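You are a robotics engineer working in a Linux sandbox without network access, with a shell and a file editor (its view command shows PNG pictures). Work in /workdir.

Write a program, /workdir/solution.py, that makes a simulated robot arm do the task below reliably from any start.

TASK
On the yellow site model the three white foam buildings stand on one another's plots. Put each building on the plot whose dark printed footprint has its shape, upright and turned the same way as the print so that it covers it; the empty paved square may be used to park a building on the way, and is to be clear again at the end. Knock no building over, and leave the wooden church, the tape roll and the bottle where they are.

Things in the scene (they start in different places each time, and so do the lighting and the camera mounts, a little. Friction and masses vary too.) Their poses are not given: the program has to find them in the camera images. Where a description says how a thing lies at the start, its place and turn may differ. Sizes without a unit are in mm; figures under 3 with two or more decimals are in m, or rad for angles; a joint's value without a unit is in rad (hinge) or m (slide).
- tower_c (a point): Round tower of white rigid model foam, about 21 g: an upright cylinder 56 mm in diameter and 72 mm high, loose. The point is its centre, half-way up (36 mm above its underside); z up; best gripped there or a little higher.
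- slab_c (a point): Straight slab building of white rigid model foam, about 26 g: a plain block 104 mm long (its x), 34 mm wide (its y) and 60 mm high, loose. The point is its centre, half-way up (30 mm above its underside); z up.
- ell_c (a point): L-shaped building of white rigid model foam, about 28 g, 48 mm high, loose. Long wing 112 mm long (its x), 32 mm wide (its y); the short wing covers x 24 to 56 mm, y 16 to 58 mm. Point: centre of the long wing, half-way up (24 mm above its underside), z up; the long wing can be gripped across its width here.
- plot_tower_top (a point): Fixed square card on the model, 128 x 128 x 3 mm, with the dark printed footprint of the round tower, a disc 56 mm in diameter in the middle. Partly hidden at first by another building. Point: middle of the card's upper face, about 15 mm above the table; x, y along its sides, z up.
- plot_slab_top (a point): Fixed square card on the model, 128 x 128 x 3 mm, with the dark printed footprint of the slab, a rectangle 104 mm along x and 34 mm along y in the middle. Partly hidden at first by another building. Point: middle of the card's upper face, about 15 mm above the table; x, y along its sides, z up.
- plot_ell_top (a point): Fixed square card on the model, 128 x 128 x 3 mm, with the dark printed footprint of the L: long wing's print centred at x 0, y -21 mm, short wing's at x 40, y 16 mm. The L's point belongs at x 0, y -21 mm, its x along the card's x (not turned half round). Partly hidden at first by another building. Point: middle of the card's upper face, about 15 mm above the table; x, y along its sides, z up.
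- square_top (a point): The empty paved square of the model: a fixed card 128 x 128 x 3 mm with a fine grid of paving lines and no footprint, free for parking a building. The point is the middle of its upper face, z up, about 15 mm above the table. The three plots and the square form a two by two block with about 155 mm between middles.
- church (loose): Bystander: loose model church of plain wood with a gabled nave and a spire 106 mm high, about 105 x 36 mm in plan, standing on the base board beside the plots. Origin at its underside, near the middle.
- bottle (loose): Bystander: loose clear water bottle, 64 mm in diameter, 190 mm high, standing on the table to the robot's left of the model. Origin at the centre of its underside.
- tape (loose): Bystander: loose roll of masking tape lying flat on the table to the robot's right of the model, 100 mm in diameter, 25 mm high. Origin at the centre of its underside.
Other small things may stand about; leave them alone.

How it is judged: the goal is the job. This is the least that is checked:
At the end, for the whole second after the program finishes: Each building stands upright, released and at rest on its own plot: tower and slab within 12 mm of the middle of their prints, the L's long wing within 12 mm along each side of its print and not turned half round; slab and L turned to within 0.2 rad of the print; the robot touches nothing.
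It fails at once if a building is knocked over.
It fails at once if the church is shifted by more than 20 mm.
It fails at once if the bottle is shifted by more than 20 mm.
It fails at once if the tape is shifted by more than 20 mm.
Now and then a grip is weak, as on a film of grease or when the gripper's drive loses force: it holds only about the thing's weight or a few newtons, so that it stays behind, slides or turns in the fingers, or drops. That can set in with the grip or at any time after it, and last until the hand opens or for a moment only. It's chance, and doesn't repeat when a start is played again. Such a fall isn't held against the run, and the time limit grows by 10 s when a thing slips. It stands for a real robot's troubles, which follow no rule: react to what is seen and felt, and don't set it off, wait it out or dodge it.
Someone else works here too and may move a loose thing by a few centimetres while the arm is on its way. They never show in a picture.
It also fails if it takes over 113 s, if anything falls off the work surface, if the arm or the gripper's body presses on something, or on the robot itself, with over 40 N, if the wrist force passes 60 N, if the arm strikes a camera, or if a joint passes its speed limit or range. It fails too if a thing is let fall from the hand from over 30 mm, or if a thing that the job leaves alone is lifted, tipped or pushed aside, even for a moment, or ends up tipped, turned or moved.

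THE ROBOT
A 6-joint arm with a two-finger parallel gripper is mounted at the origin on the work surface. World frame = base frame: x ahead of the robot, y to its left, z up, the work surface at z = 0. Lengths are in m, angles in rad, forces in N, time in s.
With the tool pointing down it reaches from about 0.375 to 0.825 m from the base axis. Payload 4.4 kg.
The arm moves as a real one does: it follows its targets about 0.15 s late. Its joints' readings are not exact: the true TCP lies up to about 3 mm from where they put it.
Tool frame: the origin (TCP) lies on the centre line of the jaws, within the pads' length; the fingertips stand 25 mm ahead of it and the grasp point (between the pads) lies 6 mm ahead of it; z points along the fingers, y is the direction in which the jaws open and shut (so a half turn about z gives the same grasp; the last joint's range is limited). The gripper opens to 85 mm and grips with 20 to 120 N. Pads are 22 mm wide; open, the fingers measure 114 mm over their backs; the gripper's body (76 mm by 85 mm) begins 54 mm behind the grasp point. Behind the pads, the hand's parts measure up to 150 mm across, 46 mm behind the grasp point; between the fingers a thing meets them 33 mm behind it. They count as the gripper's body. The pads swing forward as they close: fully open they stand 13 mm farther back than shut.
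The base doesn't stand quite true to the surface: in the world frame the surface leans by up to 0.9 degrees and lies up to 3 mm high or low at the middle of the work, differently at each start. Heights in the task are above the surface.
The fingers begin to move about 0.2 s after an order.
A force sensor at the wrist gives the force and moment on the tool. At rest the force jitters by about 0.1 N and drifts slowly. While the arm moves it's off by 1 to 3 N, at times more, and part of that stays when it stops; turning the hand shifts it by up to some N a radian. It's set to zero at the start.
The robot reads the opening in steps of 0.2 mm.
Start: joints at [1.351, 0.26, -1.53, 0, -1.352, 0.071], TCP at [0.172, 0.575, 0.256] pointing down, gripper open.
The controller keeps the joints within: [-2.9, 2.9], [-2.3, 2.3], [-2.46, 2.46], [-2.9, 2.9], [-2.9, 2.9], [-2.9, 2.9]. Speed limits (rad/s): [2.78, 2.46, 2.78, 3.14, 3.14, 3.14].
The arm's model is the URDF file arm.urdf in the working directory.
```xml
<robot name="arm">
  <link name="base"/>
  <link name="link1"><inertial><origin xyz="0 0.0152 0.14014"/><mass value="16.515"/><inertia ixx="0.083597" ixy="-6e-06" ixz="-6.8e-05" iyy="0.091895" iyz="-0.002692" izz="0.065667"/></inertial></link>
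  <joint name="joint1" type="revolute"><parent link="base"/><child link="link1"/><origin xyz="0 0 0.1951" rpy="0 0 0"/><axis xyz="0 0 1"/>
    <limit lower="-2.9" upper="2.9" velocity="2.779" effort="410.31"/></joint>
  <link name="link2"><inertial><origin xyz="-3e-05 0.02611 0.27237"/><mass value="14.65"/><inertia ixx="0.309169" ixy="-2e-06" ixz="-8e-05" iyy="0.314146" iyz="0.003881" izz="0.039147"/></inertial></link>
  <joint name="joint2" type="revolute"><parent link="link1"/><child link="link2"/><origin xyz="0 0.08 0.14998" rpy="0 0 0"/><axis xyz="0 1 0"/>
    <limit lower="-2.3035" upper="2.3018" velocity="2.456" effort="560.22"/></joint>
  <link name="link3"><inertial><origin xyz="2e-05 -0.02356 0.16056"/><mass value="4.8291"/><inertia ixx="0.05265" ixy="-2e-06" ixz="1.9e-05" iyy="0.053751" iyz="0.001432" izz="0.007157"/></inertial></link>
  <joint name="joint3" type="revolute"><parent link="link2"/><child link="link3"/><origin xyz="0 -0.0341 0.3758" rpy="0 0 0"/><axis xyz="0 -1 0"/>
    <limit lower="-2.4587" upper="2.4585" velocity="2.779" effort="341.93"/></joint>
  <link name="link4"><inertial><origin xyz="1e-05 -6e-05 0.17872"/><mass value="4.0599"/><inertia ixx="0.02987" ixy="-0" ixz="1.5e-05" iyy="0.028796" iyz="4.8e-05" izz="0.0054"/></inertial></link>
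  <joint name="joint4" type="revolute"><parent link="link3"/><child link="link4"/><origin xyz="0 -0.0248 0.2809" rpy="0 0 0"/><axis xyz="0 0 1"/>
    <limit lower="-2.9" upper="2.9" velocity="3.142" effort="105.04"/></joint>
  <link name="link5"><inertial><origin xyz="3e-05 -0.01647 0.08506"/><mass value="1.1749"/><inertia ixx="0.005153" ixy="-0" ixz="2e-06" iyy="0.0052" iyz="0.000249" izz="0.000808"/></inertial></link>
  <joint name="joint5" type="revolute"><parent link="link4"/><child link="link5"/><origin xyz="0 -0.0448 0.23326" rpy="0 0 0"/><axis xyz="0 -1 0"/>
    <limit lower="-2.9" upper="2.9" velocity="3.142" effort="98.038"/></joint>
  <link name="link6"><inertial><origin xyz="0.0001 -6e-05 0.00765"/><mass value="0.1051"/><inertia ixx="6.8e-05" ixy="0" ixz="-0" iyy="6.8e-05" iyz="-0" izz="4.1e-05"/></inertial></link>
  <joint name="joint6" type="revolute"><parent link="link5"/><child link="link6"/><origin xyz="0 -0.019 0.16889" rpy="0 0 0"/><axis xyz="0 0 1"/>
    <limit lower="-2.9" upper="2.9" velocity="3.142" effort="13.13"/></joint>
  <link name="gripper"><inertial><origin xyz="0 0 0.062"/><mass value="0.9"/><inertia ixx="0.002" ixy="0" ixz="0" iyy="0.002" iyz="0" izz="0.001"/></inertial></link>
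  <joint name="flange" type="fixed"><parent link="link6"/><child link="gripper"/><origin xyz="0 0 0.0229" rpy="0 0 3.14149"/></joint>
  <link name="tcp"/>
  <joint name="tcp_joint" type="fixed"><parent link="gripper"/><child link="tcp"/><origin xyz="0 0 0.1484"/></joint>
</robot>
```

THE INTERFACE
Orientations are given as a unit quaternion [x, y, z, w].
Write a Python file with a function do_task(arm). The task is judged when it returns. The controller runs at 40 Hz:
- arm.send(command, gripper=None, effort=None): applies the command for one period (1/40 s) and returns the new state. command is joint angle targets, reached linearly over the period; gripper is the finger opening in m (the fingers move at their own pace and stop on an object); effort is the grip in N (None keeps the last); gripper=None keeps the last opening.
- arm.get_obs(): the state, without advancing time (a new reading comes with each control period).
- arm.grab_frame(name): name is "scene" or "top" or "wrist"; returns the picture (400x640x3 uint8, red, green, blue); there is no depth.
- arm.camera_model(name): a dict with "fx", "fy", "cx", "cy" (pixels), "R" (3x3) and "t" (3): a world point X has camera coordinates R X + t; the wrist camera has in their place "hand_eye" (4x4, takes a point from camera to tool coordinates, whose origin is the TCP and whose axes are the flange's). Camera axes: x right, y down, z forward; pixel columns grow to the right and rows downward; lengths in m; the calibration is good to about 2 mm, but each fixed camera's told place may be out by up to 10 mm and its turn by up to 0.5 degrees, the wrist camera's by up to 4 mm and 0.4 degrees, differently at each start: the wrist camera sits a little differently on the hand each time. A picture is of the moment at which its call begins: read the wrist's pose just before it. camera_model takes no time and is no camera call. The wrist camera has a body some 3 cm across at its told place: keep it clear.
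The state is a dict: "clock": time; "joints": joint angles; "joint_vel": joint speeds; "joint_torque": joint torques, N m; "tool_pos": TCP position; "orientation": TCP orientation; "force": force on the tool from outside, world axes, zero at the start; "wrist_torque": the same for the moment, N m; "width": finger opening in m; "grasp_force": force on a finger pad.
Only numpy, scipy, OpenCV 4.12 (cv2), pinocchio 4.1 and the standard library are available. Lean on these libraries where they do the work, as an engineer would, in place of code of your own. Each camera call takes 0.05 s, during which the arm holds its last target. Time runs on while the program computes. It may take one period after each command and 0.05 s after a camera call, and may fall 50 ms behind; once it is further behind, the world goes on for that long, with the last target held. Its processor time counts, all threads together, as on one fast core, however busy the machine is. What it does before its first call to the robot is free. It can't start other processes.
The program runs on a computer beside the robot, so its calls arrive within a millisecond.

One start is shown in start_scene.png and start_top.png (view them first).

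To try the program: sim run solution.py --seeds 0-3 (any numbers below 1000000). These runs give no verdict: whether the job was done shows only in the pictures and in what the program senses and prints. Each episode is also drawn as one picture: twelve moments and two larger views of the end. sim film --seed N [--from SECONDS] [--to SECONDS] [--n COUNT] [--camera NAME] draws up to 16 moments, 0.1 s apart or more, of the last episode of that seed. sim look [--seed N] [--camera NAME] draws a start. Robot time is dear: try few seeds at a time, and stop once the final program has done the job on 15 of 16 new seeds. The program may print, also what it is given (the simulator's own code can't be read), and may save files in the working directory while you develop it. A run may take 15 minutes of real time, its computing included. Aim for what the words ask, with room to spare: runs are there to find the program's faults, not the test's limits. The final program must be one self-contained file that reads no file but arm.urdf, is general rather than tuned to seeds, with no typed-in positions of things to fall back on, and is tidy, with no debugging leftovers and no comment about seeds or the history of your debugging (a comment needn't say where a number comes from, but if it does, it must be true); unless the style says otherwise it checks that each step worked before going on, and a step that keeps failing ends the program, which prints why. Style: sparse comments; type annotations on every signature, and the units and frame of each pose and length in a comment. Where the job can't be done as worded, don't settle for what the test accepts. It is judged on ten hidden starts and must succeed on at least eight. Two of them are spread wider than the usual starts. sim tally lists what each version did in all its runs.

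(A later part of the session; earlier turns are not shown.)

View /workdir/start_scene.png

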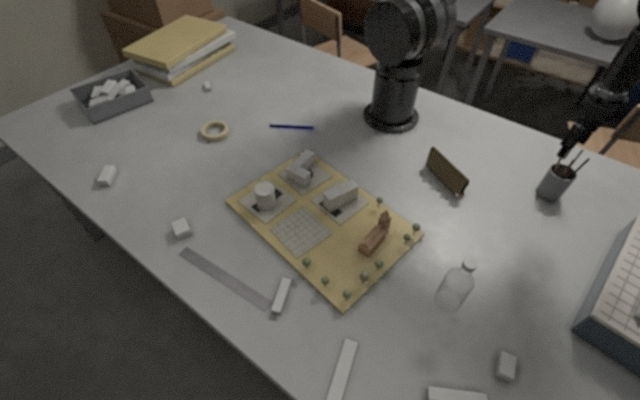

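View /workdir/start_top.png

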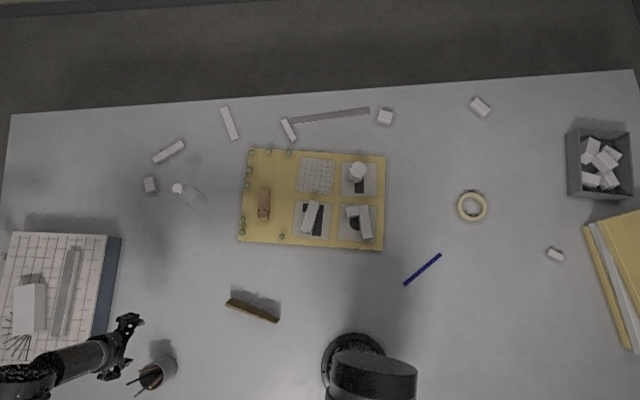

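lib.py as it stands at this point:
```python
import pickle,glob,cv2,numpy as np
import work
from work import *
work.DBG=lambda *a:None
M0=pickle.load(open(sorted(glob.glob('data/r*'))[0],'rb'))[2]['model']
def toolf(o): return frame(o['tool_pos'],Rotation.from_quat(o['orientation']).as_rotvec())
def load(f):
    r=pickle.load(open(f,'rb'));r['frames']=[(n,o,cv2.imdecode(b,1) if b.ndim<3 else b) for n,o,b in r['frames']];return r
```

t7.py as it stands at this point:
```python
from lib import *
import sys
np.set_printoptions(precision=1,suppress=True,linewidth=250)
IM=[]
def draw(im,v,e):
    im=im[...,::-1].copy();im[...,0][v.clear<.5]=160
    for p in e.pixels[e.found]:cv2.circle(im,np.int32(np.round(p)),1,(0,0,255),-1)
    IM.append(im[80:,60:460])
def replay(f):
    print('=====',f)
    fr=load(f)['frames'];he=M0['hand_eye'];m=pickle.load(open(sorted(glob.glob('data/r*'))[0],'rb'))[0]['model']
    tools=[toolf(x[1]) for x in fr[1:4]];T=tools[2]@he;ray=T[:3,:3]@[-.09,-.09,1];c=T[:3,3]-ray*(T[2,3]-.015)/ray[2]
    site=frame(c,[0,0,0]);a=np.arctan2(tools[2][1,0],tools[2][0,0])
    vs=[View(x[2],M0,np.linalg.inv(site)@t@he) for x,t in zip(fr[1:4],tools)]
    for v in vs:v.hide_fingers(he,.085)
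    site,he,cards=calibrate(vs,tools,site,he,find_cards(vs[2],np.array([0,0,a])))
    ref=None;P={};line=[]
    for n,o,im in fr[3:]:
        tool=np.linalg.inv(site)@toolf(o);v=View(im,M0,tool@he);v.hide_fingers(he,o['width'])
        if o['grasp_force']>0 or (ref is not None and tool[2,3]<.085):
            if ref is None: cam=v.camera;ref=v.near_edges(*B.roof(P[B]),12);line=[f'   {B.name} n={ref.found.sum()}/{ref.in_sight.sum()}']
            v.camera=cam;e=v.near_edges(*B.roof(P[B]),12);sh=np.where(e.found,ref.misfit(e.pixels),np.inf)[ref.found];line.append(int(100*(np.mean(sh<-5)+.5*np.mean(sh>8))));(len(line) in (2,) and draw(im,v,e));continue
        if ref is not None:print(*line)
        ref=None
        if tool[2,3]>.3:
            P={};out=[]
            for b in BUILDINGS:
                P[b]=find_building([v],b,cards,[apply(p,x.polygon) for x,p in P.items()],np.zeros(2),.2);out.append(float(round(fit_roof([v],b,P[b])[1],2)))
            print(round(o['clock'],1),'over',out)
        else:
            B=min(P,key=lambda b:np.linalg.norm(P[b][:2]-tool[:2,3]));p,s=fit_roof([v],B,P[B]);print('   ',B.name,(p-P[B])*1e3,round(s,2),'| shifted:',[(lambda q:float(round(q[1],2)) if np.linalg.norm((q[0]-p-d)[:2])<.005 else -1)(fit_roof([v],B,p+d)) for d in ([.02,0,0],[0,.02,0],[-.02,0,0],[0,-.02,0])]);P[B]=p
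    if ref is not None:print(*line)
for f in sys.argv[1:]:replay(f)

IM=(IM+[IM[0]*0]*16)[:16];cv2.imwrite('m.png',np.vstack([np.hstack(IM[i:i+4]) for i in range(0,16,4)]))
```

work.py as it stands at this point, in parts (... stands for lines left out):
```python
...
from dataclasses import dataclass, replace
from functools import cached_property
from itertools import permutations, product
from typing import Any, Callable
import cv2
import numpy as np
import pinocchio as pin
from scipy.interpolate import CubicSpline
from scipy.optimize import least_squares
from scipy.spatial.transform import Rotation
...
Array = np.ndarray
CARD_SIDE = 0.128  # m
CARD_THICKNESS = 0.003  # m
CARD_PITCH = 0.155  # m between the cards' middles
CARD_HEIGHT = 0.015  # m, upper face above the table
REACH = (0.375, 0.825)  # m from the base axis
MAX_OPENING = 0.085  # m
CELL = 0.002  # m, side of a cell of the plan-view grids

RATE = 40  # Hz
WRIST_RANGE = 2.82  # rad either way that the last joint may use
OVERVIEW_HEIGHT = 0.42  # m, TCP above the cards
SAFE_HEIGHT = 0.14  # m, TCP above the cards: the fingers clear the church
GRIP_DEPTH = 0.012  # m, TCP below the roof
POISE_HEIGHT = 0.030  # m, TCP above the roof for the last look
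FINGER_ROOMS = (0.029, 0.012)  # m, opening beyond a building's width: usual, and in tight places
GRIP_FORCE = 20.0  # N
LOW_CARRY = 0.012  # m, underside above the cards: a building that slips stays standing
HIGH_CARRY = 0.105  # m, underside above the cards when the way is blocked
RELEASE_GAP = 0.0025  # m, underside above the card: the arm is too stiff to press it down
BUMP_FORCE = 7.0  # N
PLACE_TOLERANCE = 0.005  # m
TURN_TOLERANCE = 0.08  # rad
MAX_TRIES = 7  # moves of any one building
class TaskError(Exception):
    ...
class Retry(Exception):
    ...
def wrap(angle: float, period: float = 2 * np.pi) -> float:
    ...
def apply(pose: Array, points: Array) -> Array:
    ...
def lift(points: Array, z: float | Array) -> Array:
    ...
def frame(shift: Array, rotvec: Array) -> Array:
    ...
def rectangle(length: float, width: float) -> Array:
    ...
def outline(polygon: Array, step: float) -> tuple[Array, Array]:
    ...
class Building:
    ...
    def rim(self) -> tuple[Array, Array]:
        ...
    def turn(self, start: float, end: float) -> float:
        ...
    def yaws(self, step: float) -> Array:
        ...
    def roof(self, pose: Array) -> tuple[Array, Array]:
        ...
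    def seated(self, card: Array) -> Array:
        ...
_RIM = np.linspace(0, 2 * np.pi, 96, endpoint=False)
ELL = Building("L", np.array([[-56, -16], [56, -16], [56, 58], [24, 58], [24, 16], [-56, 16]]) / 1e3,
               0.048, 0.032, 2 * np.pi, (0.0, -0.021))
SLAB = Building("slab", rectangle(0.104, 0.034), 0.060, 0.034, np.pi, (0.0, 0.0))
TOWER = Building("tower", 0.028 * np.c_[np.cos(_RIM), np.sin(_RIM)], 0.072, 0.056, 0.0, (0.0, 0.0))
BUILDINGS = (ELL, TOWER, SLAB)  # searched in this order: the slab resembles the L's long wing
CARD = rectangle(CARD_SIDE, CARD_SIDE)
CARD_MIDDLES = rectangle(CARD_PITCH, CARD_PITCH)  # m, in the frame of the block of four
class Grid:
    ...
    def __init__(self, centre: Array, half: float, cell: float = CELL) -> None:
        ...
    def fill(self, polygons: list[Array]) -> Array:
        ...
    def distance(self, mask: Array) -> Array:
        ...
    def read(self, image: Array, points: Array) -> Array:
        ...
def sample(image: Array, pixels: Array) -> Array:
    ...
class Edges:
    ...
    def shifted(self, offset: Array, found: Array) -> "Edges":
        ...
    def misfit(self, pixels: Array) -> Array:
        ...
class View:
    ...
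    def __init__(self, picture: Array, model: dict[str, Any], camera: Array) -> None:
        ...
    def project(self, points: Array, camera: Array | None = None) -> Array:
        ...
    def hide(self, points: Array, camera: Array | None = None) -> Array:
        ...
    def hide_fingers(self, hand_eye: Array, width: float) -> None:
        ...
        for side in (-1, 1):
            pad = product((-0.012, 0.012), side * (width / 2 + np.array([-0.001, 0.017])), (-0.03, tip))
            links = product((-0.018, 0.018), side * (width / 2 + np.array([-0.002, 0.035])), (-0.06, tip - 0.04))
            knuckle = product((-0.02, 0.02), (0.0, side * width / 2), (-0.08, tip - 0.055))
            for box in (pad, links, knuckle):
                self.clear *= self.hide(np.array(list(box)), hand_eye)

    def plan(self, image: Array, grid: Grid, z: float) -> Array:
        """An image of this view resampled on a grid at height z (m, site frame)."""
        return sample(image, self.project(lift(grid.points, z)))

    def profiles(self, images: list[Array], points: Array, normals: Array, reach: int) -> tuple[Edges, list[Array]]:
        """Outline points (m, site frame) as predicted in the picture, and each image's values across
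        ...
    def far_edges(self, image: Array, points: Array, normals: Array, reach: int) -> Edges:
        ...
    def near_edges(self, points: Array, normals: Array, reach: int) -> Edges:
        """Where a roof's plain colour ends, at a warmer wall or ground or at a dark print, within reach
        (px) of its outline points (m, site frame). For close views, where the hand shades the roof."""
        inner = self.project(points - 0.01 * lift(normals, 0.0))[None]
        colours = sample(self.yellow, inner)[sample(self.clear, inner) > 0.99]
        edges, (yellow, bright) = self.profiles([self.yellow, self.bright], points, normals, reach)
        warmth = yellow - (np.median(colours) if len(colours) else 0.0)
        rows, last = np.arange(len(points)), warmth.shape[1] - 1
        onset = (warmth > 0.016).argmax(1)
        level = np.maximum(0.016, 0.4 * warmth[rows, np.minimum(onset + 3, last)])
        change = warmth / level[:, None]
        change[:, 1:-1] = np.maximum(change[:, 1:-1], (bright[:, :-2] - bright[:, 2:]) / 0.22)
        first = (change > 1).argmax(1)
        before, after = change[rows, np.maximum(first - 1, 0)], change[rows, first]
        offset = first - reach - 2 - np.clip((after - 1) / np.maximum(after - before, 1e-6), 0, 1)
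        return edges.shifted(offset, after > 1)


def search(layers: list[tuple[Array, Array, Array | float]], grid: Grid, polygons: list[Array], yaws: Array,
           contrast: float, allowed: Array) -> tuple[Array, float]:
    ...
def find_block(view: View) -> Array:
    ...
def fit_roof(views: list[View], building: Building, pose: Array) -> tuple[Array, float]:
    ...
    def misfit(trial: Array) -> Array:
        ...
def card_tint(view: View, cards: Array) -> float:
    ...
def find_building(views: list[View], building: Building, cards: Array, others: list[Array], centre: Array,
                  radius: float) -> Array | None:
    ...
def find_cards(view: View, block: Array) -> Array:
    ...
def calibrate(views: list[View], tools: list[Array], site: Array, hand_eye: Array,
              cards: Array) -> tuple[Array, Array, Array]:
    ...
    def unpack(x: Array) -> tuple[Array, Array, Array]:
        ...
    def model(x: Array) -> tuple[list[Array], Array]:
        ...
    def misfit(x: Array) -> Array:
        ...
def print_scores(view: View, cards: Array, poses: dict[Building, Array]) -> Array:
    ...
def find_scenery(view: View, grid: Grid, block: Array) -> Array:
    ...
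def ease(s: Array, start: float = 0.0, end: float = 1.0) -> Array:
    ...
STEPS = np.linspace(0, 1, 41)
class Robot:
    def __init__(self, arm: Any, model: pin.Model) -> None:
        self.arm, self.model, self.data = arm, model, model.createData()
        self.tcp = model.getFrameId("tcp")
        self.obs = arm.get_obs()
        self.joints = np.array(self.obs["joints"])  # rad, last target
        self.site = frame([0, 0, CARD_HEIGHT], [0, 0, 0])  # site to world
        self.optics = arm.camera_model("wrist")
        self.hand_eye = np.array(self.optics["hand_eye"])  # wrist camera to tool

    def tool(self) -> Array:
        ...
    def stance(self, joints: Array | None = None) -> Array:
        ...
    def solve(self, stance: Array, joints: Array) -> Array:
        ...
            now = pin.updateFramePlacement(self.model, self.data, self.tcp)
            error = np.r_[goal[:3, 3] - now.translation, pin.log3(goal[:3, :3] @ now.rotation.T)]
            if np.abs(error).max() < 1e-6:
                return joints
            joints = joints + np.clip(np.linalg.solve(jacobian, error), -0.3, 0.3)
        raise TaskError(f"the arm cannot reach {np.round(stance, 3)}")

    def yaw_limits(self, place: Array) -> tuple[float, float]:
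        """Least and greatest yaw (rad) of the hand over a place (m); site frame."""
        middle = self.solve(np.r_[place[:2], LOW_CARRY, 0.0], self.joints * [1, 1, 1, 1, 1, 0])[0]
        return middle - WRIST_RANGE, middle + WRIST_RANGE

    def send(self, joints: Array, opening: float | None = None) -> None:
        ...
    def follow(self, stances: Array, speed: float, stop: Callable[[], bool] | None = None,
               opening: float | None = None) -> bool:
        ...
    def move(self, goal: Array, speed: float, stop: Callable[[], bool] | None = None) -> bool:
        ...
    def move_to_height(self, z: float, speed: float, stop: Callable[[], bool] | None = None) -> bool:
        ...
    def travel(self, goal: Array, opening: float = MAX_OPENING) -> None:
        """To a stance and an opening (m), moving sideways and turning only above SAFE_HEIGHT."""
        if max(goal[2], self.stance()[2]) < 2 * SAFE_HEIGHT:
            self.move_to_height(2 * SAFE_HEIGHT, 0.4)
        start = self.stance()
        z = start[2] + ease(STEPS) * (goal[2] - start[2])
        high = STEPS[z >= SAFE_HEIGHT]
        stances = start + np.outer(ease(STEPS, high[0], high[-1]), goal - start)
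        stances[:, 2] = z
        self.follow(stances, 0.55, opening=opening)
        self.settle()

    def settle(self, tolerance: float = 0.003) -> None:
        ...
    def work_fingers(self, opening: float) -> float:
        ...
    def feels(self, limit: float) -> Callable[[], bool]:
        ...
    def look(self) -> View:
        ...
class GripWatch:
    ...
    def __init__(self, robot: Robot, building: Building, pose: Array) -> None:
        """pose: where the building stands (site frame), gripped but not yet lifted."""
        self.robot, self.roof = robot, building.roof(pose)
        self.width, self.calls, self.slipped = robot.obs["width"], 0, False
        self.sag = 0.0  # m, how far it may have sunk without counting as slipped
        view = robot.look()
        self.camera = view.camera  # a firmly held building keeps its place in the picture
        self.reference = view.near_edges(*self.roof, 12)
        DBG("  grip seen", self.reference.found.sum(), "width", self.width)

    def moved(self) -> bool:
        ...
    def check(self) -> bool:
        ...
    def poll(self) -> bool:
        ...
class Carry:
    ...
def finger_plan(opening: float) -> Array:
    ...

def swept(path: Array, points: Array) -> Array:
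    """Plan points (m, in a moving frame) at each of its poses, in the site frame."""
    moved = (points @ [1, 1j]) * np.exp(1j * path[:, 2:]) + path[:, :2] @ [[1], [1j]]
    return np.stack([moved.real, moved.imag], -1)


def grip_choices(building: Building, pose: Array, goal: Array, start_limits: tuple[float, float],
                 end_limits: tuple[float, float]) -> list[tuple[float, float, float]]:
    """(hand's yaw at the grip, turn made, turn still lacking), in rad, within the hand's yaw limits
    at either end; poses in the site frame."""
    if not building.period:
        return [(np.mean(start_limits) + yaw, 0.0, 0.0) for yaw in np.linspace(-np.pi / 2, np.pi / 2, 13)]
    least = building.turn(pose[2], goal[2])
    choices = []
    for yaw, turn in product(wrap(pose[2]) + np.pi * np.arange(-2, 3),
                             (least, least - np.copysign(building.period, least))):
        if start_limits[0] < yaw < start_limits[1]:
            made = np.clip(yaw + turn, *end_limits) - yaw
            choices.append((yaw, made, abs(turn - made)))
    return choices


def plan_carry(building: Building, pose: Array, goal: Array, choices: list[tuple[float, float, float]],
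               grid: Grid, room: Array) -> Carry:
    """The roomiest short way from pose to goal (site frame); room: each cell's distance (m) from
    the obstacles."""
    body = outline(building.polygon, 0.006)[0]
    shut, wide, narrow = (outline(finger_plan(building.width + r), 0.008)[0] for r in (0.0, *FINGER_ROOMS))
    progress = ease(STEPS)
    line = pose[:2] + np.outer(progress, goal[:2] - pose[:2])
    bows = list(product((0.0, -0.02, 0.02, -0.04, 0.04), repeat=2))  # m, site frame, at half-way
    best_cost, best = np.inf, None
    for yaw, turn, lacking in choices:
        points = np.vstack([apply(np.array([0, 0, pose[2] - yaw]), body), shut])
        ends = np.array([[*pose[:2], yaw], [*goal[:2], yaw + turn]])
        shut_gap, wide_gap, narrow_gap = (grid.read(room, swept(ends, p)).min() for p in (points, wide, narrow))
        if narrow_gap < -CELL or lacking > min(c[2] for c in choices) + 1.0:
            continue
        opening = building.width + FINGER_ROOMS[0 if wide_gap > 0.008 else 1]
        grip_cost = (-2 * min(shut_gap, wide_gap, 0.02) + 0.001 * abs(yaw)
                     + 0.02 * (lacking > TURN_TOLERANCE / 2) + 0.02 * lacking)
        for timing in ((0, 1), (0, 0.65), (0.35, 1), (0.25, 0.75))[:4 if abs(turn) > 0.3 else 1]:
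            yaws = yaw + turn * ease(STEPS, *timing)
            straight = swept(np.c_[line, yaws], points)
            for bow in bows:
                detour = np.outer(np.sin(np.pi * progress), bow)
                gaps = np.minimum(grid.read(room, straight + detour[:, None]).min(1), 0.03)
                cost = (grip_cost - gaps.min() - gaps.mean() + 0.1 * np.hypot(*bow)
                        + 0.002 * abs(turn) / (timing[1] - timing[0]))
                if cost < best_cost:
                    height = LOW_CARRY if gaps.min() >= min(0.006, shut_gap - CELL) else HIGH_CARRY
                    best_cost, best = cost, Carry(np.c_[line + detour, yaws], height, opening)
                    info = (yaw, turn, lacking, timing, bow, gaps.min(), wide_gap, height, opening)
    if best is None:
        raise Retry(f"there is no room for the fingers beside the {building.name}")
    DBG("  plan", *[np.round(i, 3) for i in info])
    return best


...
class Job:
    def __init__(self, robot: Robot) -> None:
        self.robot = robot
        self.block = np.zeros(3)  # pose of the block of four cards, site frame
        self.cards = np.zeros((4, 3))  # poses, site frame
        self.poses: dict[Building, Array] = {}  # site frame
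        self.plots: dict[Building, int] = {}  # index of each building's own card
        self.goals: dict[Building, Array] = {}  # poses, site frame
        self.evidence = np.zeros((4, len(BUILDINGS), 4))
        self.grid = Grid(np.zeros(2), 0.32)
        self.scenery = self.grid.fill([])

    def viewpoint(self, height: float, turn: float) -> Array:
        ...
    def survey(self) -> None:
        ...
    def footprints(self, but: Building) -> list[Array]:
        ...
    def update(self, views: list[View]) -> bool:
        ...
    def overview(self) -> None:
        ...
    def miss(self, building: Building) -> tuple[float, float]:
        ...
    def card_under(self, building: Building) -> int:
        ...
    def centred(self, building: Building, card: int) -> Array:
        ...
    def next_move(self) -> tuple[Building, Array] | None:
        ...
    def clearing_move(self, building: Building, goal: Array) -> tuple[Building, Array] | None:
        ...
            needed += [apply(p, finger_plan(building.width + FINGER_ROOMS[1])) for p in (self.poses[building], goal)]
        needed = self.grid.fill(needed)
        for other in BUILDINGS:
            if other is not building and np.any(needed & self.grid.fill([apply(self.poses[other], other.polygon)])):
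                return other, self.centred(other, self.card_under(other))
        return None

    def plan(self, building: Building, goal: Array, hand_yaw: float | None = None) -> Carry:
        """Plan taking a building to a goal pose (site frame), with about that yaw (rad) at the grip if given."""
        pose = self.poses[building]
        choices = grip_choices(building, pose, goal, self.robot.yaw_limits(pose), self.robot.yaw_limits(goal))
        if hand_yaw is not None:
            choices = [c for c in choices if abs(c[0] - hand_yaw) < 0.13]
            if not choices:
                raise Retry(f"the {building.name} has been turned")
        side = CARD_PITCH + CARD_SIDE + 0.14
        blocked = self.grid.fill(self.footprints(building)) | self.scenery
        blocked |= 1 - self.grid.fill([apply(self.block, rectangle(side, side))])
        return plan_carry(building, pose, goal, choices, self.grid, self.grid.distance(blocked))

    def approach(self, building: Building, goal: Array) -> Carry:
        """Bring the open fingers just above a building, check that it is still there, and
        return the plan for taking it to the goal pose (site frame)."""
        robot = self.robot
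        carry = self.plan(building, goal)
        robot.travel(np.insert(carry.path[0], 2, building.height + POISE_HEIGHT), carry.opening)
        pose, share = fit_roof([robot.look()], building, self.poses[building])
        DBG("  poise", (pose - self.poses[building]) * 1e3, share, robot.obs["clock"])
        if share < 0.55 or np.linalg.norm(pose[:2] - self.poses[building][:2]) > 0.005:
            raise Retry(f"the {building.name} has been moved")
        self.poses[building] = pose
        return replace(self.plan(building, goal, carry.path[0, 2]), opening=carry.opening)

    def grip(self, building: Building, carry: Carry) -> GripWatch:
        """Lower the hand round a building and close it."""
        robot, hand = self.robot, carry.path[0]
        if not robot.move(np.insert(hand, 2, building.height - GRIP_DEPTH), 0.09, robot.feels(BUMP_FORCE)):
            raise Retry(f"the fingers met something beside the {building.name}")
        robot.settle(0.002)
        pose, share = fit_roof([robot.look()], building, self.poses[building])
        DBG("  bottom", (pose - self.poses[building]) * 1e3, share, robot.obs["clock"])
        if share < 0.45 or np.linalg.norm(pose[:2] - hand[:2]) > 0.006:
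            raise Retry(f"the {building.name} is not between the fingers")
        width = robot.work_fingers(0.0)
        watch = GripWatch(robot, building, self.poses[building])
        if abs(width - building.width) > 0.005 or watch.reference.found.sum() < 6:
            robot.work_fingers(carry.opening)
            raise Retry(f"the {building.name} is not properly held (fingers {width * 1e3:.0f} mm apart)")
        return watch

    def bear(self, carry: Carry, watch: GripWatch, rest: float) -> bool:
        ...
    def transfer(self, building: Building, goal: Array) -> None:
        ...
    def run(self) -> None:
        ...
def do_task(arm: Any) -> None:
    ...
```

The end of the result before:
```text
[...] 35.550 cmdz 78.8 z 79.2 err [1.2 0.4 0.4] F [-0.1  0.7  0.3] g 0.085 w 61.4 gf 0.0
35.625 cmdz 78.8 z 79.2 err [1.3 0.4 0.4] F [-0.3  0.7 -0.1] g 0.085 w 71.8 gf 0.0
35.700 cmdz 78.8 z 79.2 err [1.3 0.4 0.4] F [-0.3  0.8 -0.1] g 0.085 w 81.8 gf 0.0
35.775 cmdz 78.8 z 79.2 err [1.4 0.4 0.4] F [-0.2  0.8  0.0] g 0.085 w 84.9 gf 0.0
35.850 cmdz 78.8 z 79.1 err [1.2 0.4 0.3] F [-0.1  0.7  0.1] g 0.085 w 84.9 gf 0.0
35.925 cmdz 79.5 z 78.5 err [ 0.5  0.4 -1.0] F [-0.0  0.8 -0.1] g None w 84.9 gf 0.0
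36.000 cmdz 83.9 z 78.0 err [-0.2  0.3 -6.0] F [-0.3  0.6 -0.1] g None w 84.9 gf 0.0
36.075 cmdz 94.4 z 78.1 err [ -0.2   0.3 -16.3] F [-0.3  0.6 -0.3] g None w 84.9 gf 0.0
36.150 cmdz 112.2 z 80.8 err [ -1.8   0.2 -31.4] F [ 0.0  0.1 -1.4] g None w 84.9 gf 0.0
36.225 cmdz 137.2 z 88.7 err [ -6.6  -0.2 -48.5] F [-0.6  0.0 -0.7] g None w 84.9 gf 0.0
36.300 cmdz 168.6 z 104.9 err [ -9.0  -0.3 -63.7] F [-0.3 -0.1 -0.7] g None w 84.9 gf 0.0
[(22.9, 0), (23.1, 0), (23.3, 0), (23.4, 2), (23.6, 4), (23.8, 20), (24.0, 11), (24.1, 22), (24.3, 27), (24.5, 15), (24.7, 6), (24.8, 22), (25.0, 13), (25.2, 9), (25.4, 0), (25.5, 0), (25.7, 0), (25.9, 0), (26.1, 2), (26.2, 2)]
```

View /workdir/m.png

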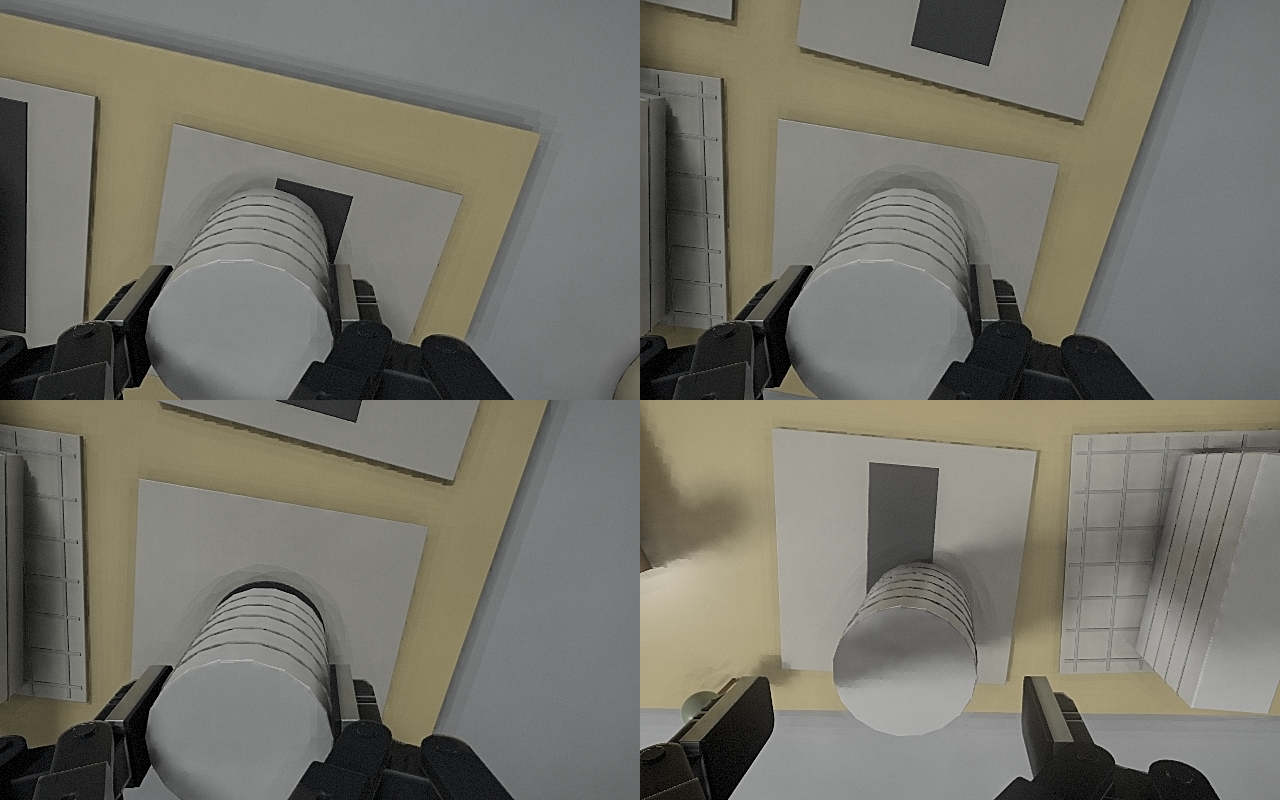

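```bash
cd /workdir; cat > t9.py <<'E'
from lib import *
G=load('data/d1799220510481462801.pkl')['frames']
def at(F,t): return min(F,key=lambda x:abs(x[1]['clock']-t))[2]
rows=[]
for t in (30,31.08,33,35,19.98,24,10.5,44):
    im=at(G,t);v=View(im,M0,np.eye(4))
    rows.append(np.hstack([im[100:,80:480,::-1],cv2.cvtColor(np.uint8(np.clip(v.yellow*2000+100,0,255))[100:,80:480],8)]))
cv2.imwrite('m.png',np.vstack([np.hstack(rows[i:i+2]) for i in range(0,8,2)]))
E
python3 t9.py
python3 - <<'E'
t=open('/workdir/t7.py').read()
t=t.replace("        if o['grasp_force']>0 or","        if o['grasp_force']>0:\n            if ref is None:h0=tool[:2,3]-P[B][:2]\n            h1=tool[:2,3]\n        if o['grasp_force']>0 or")
t=t.replace("            print(round(o['clock'],1),'over',out)","""            if 'h1' in dir():
                c=cards[np.linalg.norm(cards[:,:2]-P[B][:2],axis=1).argmin()];print('ERR',B.name,'hand-bldg at pick',h0*1e3,'bldg-hand at place',(P[B][:2]-h1)*1e3,'bldg-card',(P[B][:2]-B.seated(c)[:2])*1e3)""")
open('/workdir/t10.py','w').write(t)
E
OPENBLAS_NUM_THREADS=1 python3 t10.py data/d17992204* data/d17992205* | grep -E "ERR|=="
```

View /workdir/m.png

```text
===== data/d1799220494562083280.pkl
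ERR L hand-bldg at pick [-0.  -0.5] bldg-hand at place [ 2.1 -0.2] bldg-card [3.4 0.1]
ERR tower hand-bldg at pick [-0.2  0.1] bldg-hand at place [-1.5 -1.2] bldg-card [-1.3 -1.2]
ERR slab hand-bldg at pick [-0.9 -0.5] bldg-hand at place [ 1.2 -0.4] bldg-card [ 1.7 -0.5]
ERR L hand-bldg at pick [-0.5 -0.3] bldg-hand at place [ 2.5 -0.8] bldg-card [ 2.3 -0.8]
===== data/d1799220495396999160.pkl
ERR L hand-bldg at pick [-1.   0.5] bldg-hand at place [ 0.1 -1. ] bldg-card [-1.6 -1.2]
ERR tower hand-bldg at pick [-1.1  0.2] bldg-hand at place [-0.6  0. ] bldg-card [-0.4 -0. ]
ERR slab hand-bldg at pick [ 0.6 -1.1] bldg-hand at place [0.  1.5] bldg-card [0.5 1.7]
ERR L hand-bldg at pick [-0.1 -0.6] bldg-hand at place [ 1.1 -0.8] bldg-card [ 0.9 -0.8]
===== data/d1799220508524544568.pkl
ERR slab hand-bldg at pick [ 0.1 -0.6] bldg-hand at place [-0.1 -0.9] bldg-card [ 0.1 -0.9]
ERR L hand-bldg at pick [-0.1 -0.6] bldg-hand at place [ 0.7 -1. ] bldg-card [ 1.1 -1.2]
ERR tower hand-bldg at pick [-0.4 -0. ] bldg-hand at place [4.1 1.2] bldg-card [3.9 1.1]
ERR slab hand-bldg at pick [-0.5  0. ] bldg-hand at place [2.8 1.8] bldg-card [2.7 2.1]
===== data/d1799220510481462801.pkl
ERR slab hand-bldg at pick [-0.3  0.6] bldg-hand at place [1.  0.9] bldg-card [1.  0.8]
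ERR L hand-bldg at pick [ 0.4 -0.6] bldg-hand at place [ 1.6 -0.2] bldg-card [1.7 0.1]
ERR tower hand-bldg at pick [-0.8 -0. ] bldg-hand at place [3.6 1.3] bldg-card [3.5 1.2]
ERR slab hand-bldg at pick [-0.4 -0.1] bldg-hand at place [1.2 0.9] bldg-card [1.3 0.2]
```

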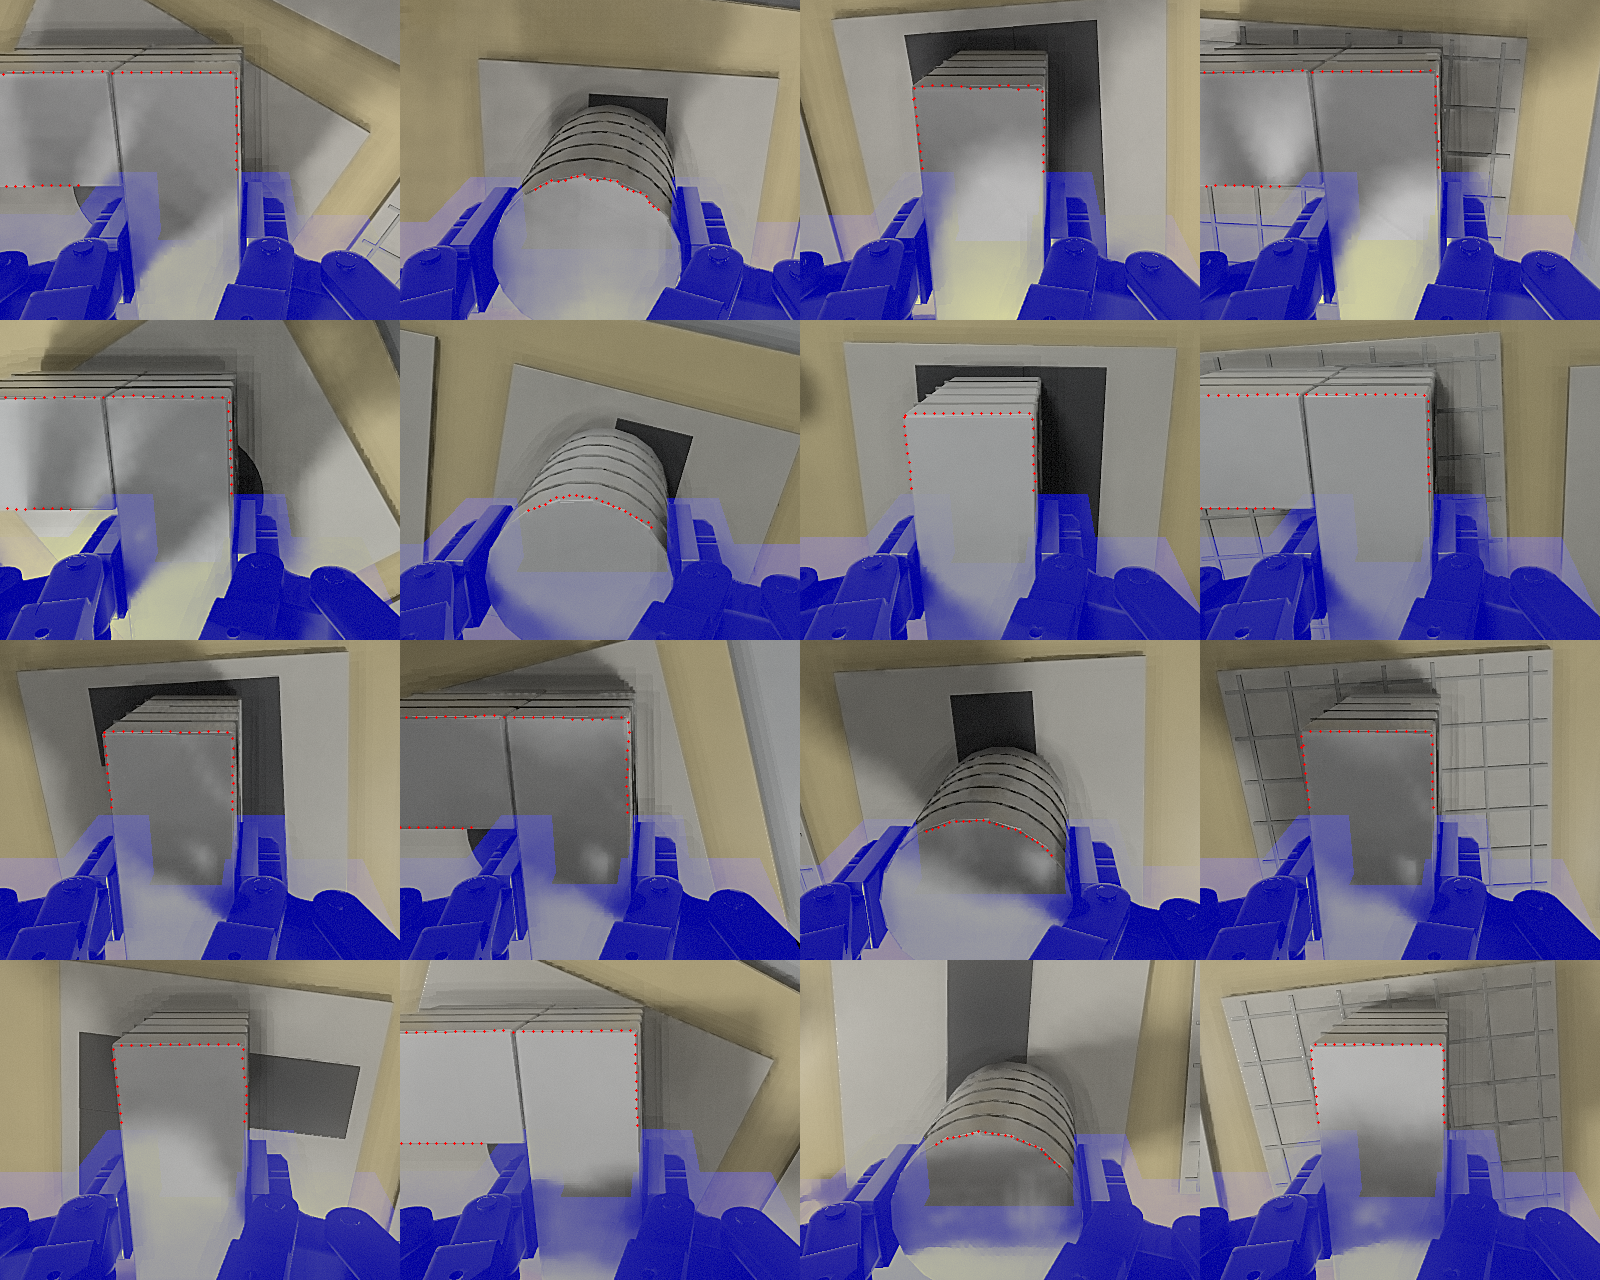

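```bash
cd /workdir; python3 t9.py
```

View /workdir/m.png

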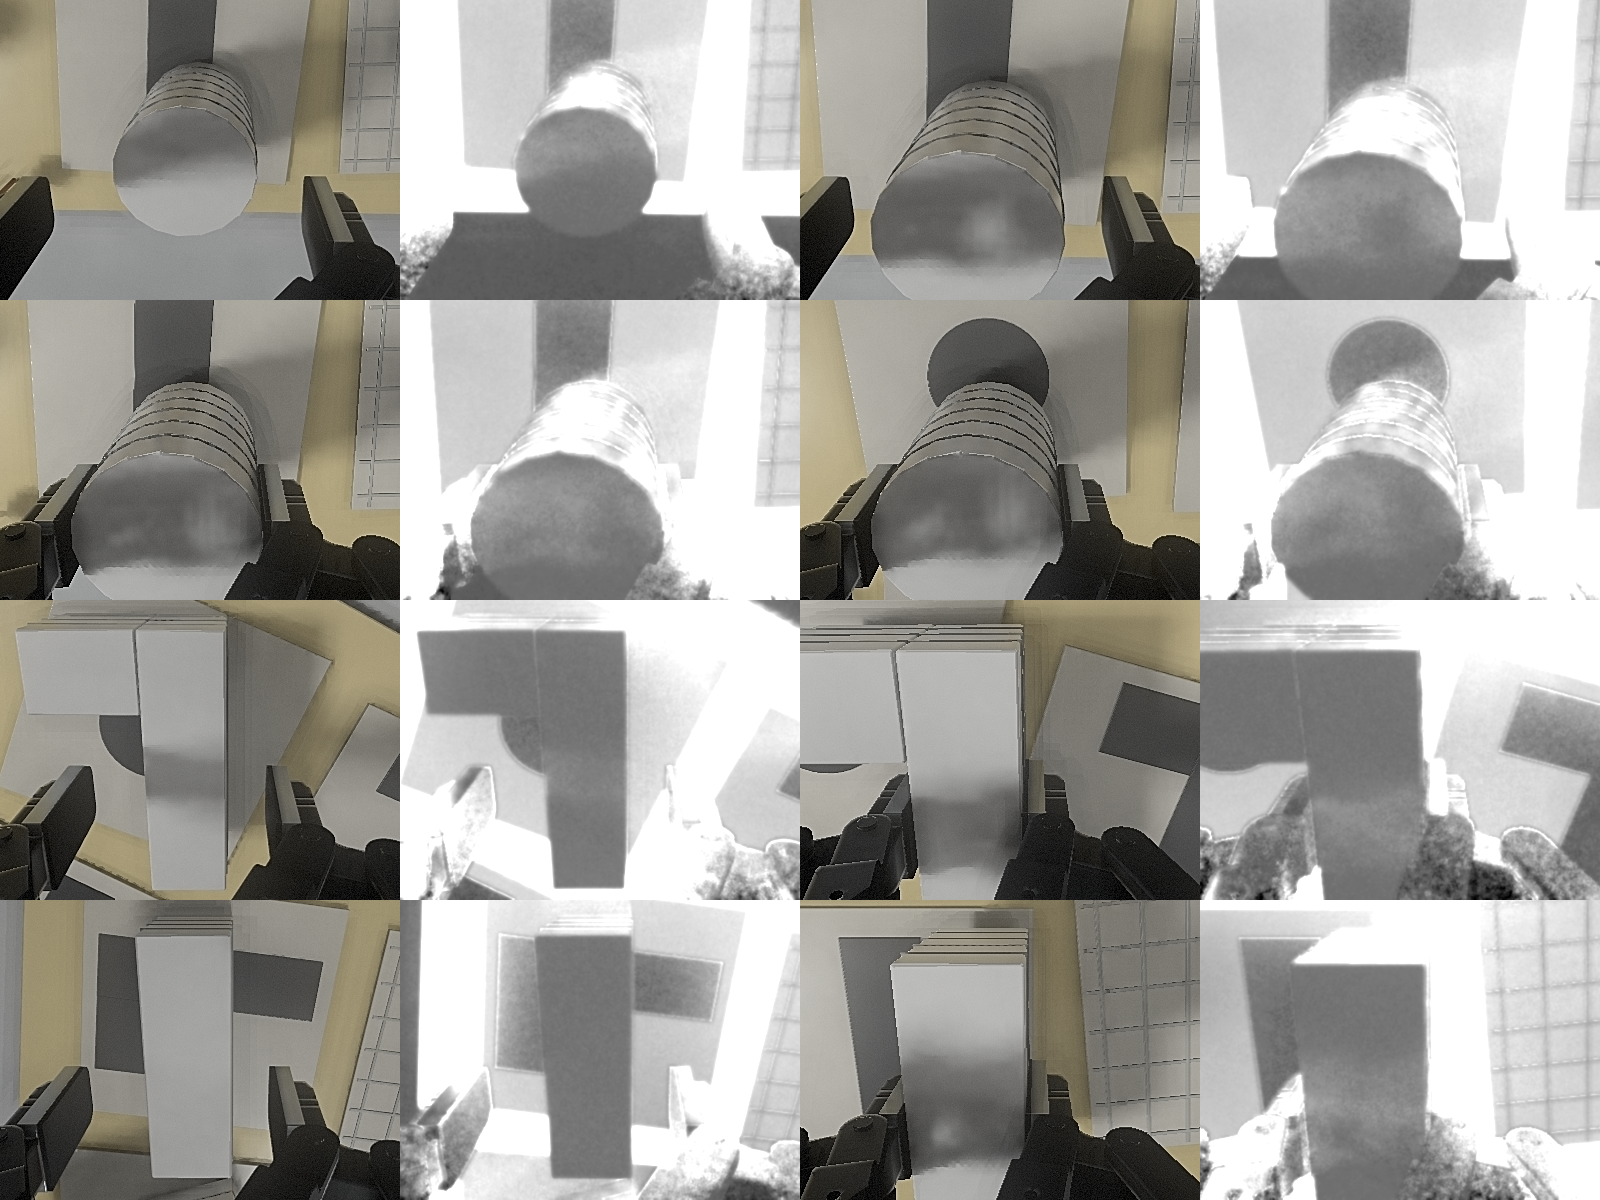

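```bash
cd /workdir; python3 - <<'E'
s=open('work.py').read()
def rep(a,b):
    global s
    assert s.count(a)==1,(s.count(a),a); s=s.replace(a,b)
def between(a,b,new):
    global s
    i=s.index(a);j=s.index(b,i);s=s[:i]+new+s[j:]
rep('''        warmth = yellow - (np.median(colours) if len(colours) else 0.0)
''','''        plain = np.median(colours) if len(colours) else 0.0
        warmth = yellow - np.clip(yellow[:, :4].mean(1, keepdims=True), plain - 0.004, plain + 0.018)
''')
rep('''        self.robot, self.roof = robot, building.roof(pose)
''','''        self.robot = robot
''')
rep('''        self.reference = view.near_edges(*self.roof, 12)
''','''        self.roof = building.roof(fit_roof([view], building, pose)[0])  # m, site frame at the grip
        self.reference = view.near_edges(*self.roof, 12)
        self.reference.found &= self.reference.misfit(view.project(self.roof[0])) > -3
''')
rep("share < 0.55 or","share < 0.45 or")
between("    def yaw_limits(","    def send(",'''    def neutral_yaw(self, places: Array) -> Array:
        """The hand's yaw (rad) with the last joint at zero, over plan points (m); site frame."""
        x, y = (places + self.site[:2, 3]).T
        return np.arctan2(y, x) - np.arcsin(self.side_offset / np.hypot(x, y))

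    def can_follow(self, path: Array) -> bool:
        """Whether the joints' ranges let the hand go through these poses (site frame) low down."""
        wrist = np.abs(path[:, 2] - self.neutral_yaw(path[:, :2]))
        radius = np.linalg.norm(path[:, :2] + self.site[:2, 3], axis=1)
        return bool(wrist.max() < WRIST_RANGE + 0.04 and radius.min() > REACH[0] - 0.03)

''')
rep("WRIST_RANGE = 2.82","WRIST_RANGE = 2.8")
rep('''        self.obs = arm.get_obs()
        self.joints =''','''        pin.framesForwardKinematics(model, self.data, pin.neutral(model))
        self.side_offset = self.data.oMf[self.tcp].translation[1]  # m, of the TCP from the arm's plane
        self.obs = arm.get_obs()
        self.joints =''')
rep('''        if max(goal[2], self.stance()[2]) < 2 * SAFE_HEIGHT:
            self.move_to_height(2 * SAFE_HEIGHT, 0.4)
''','''        if self.stance()[2] < SAFE_HEIGHT:  # slowly at first: the arm sways when it speeds up
            self.move_to_height(self.stance()[2] + 0.045, 0.1)
''')
rep('''"""To a stance and an opening (m), moving sideways and turning only above SAFE_HEIGHT."""''','''"""Up or down to a stance and an opening (m), moving sideways and turning only above SAFE_HEIGHT."""''')
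rep("self.follow(stances, 0.55,","self.follow(stances, 0.42,")
between("def grip_choices","def plan_carry",'''def grip_choices(building: Building, pose: Array, goal: Array, neutral: Array,
                 chosen: float | None) -> list[tuple[float, float, float]]:
    """(hand's yaw at the grip, turn made, turn still lacking) for taking a building from pose to goal,
    given the hand's neutral yaw at both, and the yaw at the grip if already chosen; rad, site frame."""
    if not building.period:
        yaws = neutral[0] + np.linspace(-np.pi / 2, np.pi / 2, 13) if chosen is None else [chosen]
        return [(yaw, 0.0, 0.0) for yaw in yaws]
    if chosen is None:
        yaws = [yaw for yaw in wrap(pose[2]) + np.pi * np.arange(-2, 3) if abs(yaw - neutral[0]) < WRIST_RANGE]
    else:
        yaws = [chosen + wrap(pose[2] - chosen, np.pi)]
    least = building.turn(pose[2], goal[2])
    choices = []
    for yaw, turn in product(yaws, (least, least - np.copysign(building.period, least))):
        made = np.clip(yaw + turn, neutral[1] - WRIST_RANGE, neutral[1] + WRIST_RANGE) - yaw
        choices.append((yaw, made, abs(turn - made)))
    return choices


''')
rep("grid: Grid, room: Array) -> Carry:","grid: Grid, room: Array, can_follow: Callable[[Array], bool]) -> Carry:")
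rep("if cost < best_cost:","if cost < best_cost and can_follow(np.c_[line + detour, yaws]):")
rep('''f"there is no room for the fingers beside the {building.name}"''','''f"there is no room to grip and carry the {building.name}"''')
between("    def plan(self","        side = CARD_PITCH",'''    def plan(self, building: Building, goal: Array, hand_yaw: float | None = None) -> Carry:
        """Plan taking a building to a goal pose, with about that yaw (rad) at the grip if given; site frame."""
        pose = self.poses[building]
        choices = grip_choices(building, pose, goal, self.robot.neutral_yaw(np.array([pose[:2], goal[:2]])), hand_yaw)
''')
rep("self.grid, self.grid.distance(blocked))","self.grid, self.grid.distance(blocked), self.robot.can_follow)")
rep('''        if share < 0.45 or np.linalg.norm(pose[:2] - self.poses[building][:2]) > 0.005:
''','''        if share < 0.45 or np.linalg.norm((pose - self.poses[building]) * [1, 1, 0.05]) > 0.005:
''')
open('work.py','w').write(s)
E
OPENBLAS_NUM_THREADS=1 python3 t7.py data/d17992204* data/d17992205* data/d1799220037* | grep -v over
cat > inject.py <<'E'

_ap, _pc, _n = Job.approach, plan_carry, [0, 0]
def _approach(self, b, goal):
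    _n[0] += 1
    if _n[0] in (1, 3): self.poses[b] = self.poses[b] + ([0.0, 0.028, 0.1] if _n[0] == 1 else [0.025, 0, 0])
    return _ap(self, b, goal)
Job.approach = _approach
def plan_carry(*a):
    c = _pc(*a)
    if _n[0] == 2: c.height = HIGH_CARRY
    if _n[0] == 4: c.opening = a[0].width + FINGER_ROOMS[1]
    return c
E
cat work.py tail.py inject.py > dev.py; sim run dev.py --seeds 2,10 | grep -v "card \["
```

```text
seed 2: stopped at 0.00 s: the program stopped with an error, or used up its computing time (0.0 s)
  peaks (forces smoothed over 0.04 s; joint_speed as a share of its limit): {'wrist_N': 0.0, 'joint_speed': 0.0}
  printed:
    Traceback (most recent call last):
      File "/workdir/dev.py", line 186, in <module>
        class View:
      File "/workdir/dev.py", line 221, in View
        def plan(self, building: Building, goal: Array, hand_yaw: float | None = None) -> Carry:
                                                                                          ^^^^^
    NameError: name 'Carry' is not defined
seed 10: stopped at 0.00 s: the program stopped with an error, or used up its computing time (0.0 s)
  peaks (forces smoothed over 0.04 s; joint_speed as a share of its limit): {'wrist_N': 0.0, 'joint_speed': 0.0}
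  printed:
    Traceback (most recent call last):
      File "/workdir/dev.py", line 186, in <module>
        class View:
      File "/workdir/dev.py", line 221, in View
        def plan(self, building: Building, goal: Array, hand_yaw: float | None = None) -> Carry:
                                                                                          ^^^^^
    NameError: name 'Carry' is not defined
2 run
Traceback (most recent call last):
  File "/workdir/t7.py", line 1, in <module>
    from lib import *
  File "/workdir/lib.py", line 2, in <module>
    import work
  File "/workdir/work.py", line 186, in <module>
    class View:
  File "/workdir/work.py", line 221, in View
    def plan(self, building: Building, goal: Array, hand_yaw: float | None = None) -> Carry:
                                                                                      ^^^^^
NameError: name 'Carry' is not defined
```

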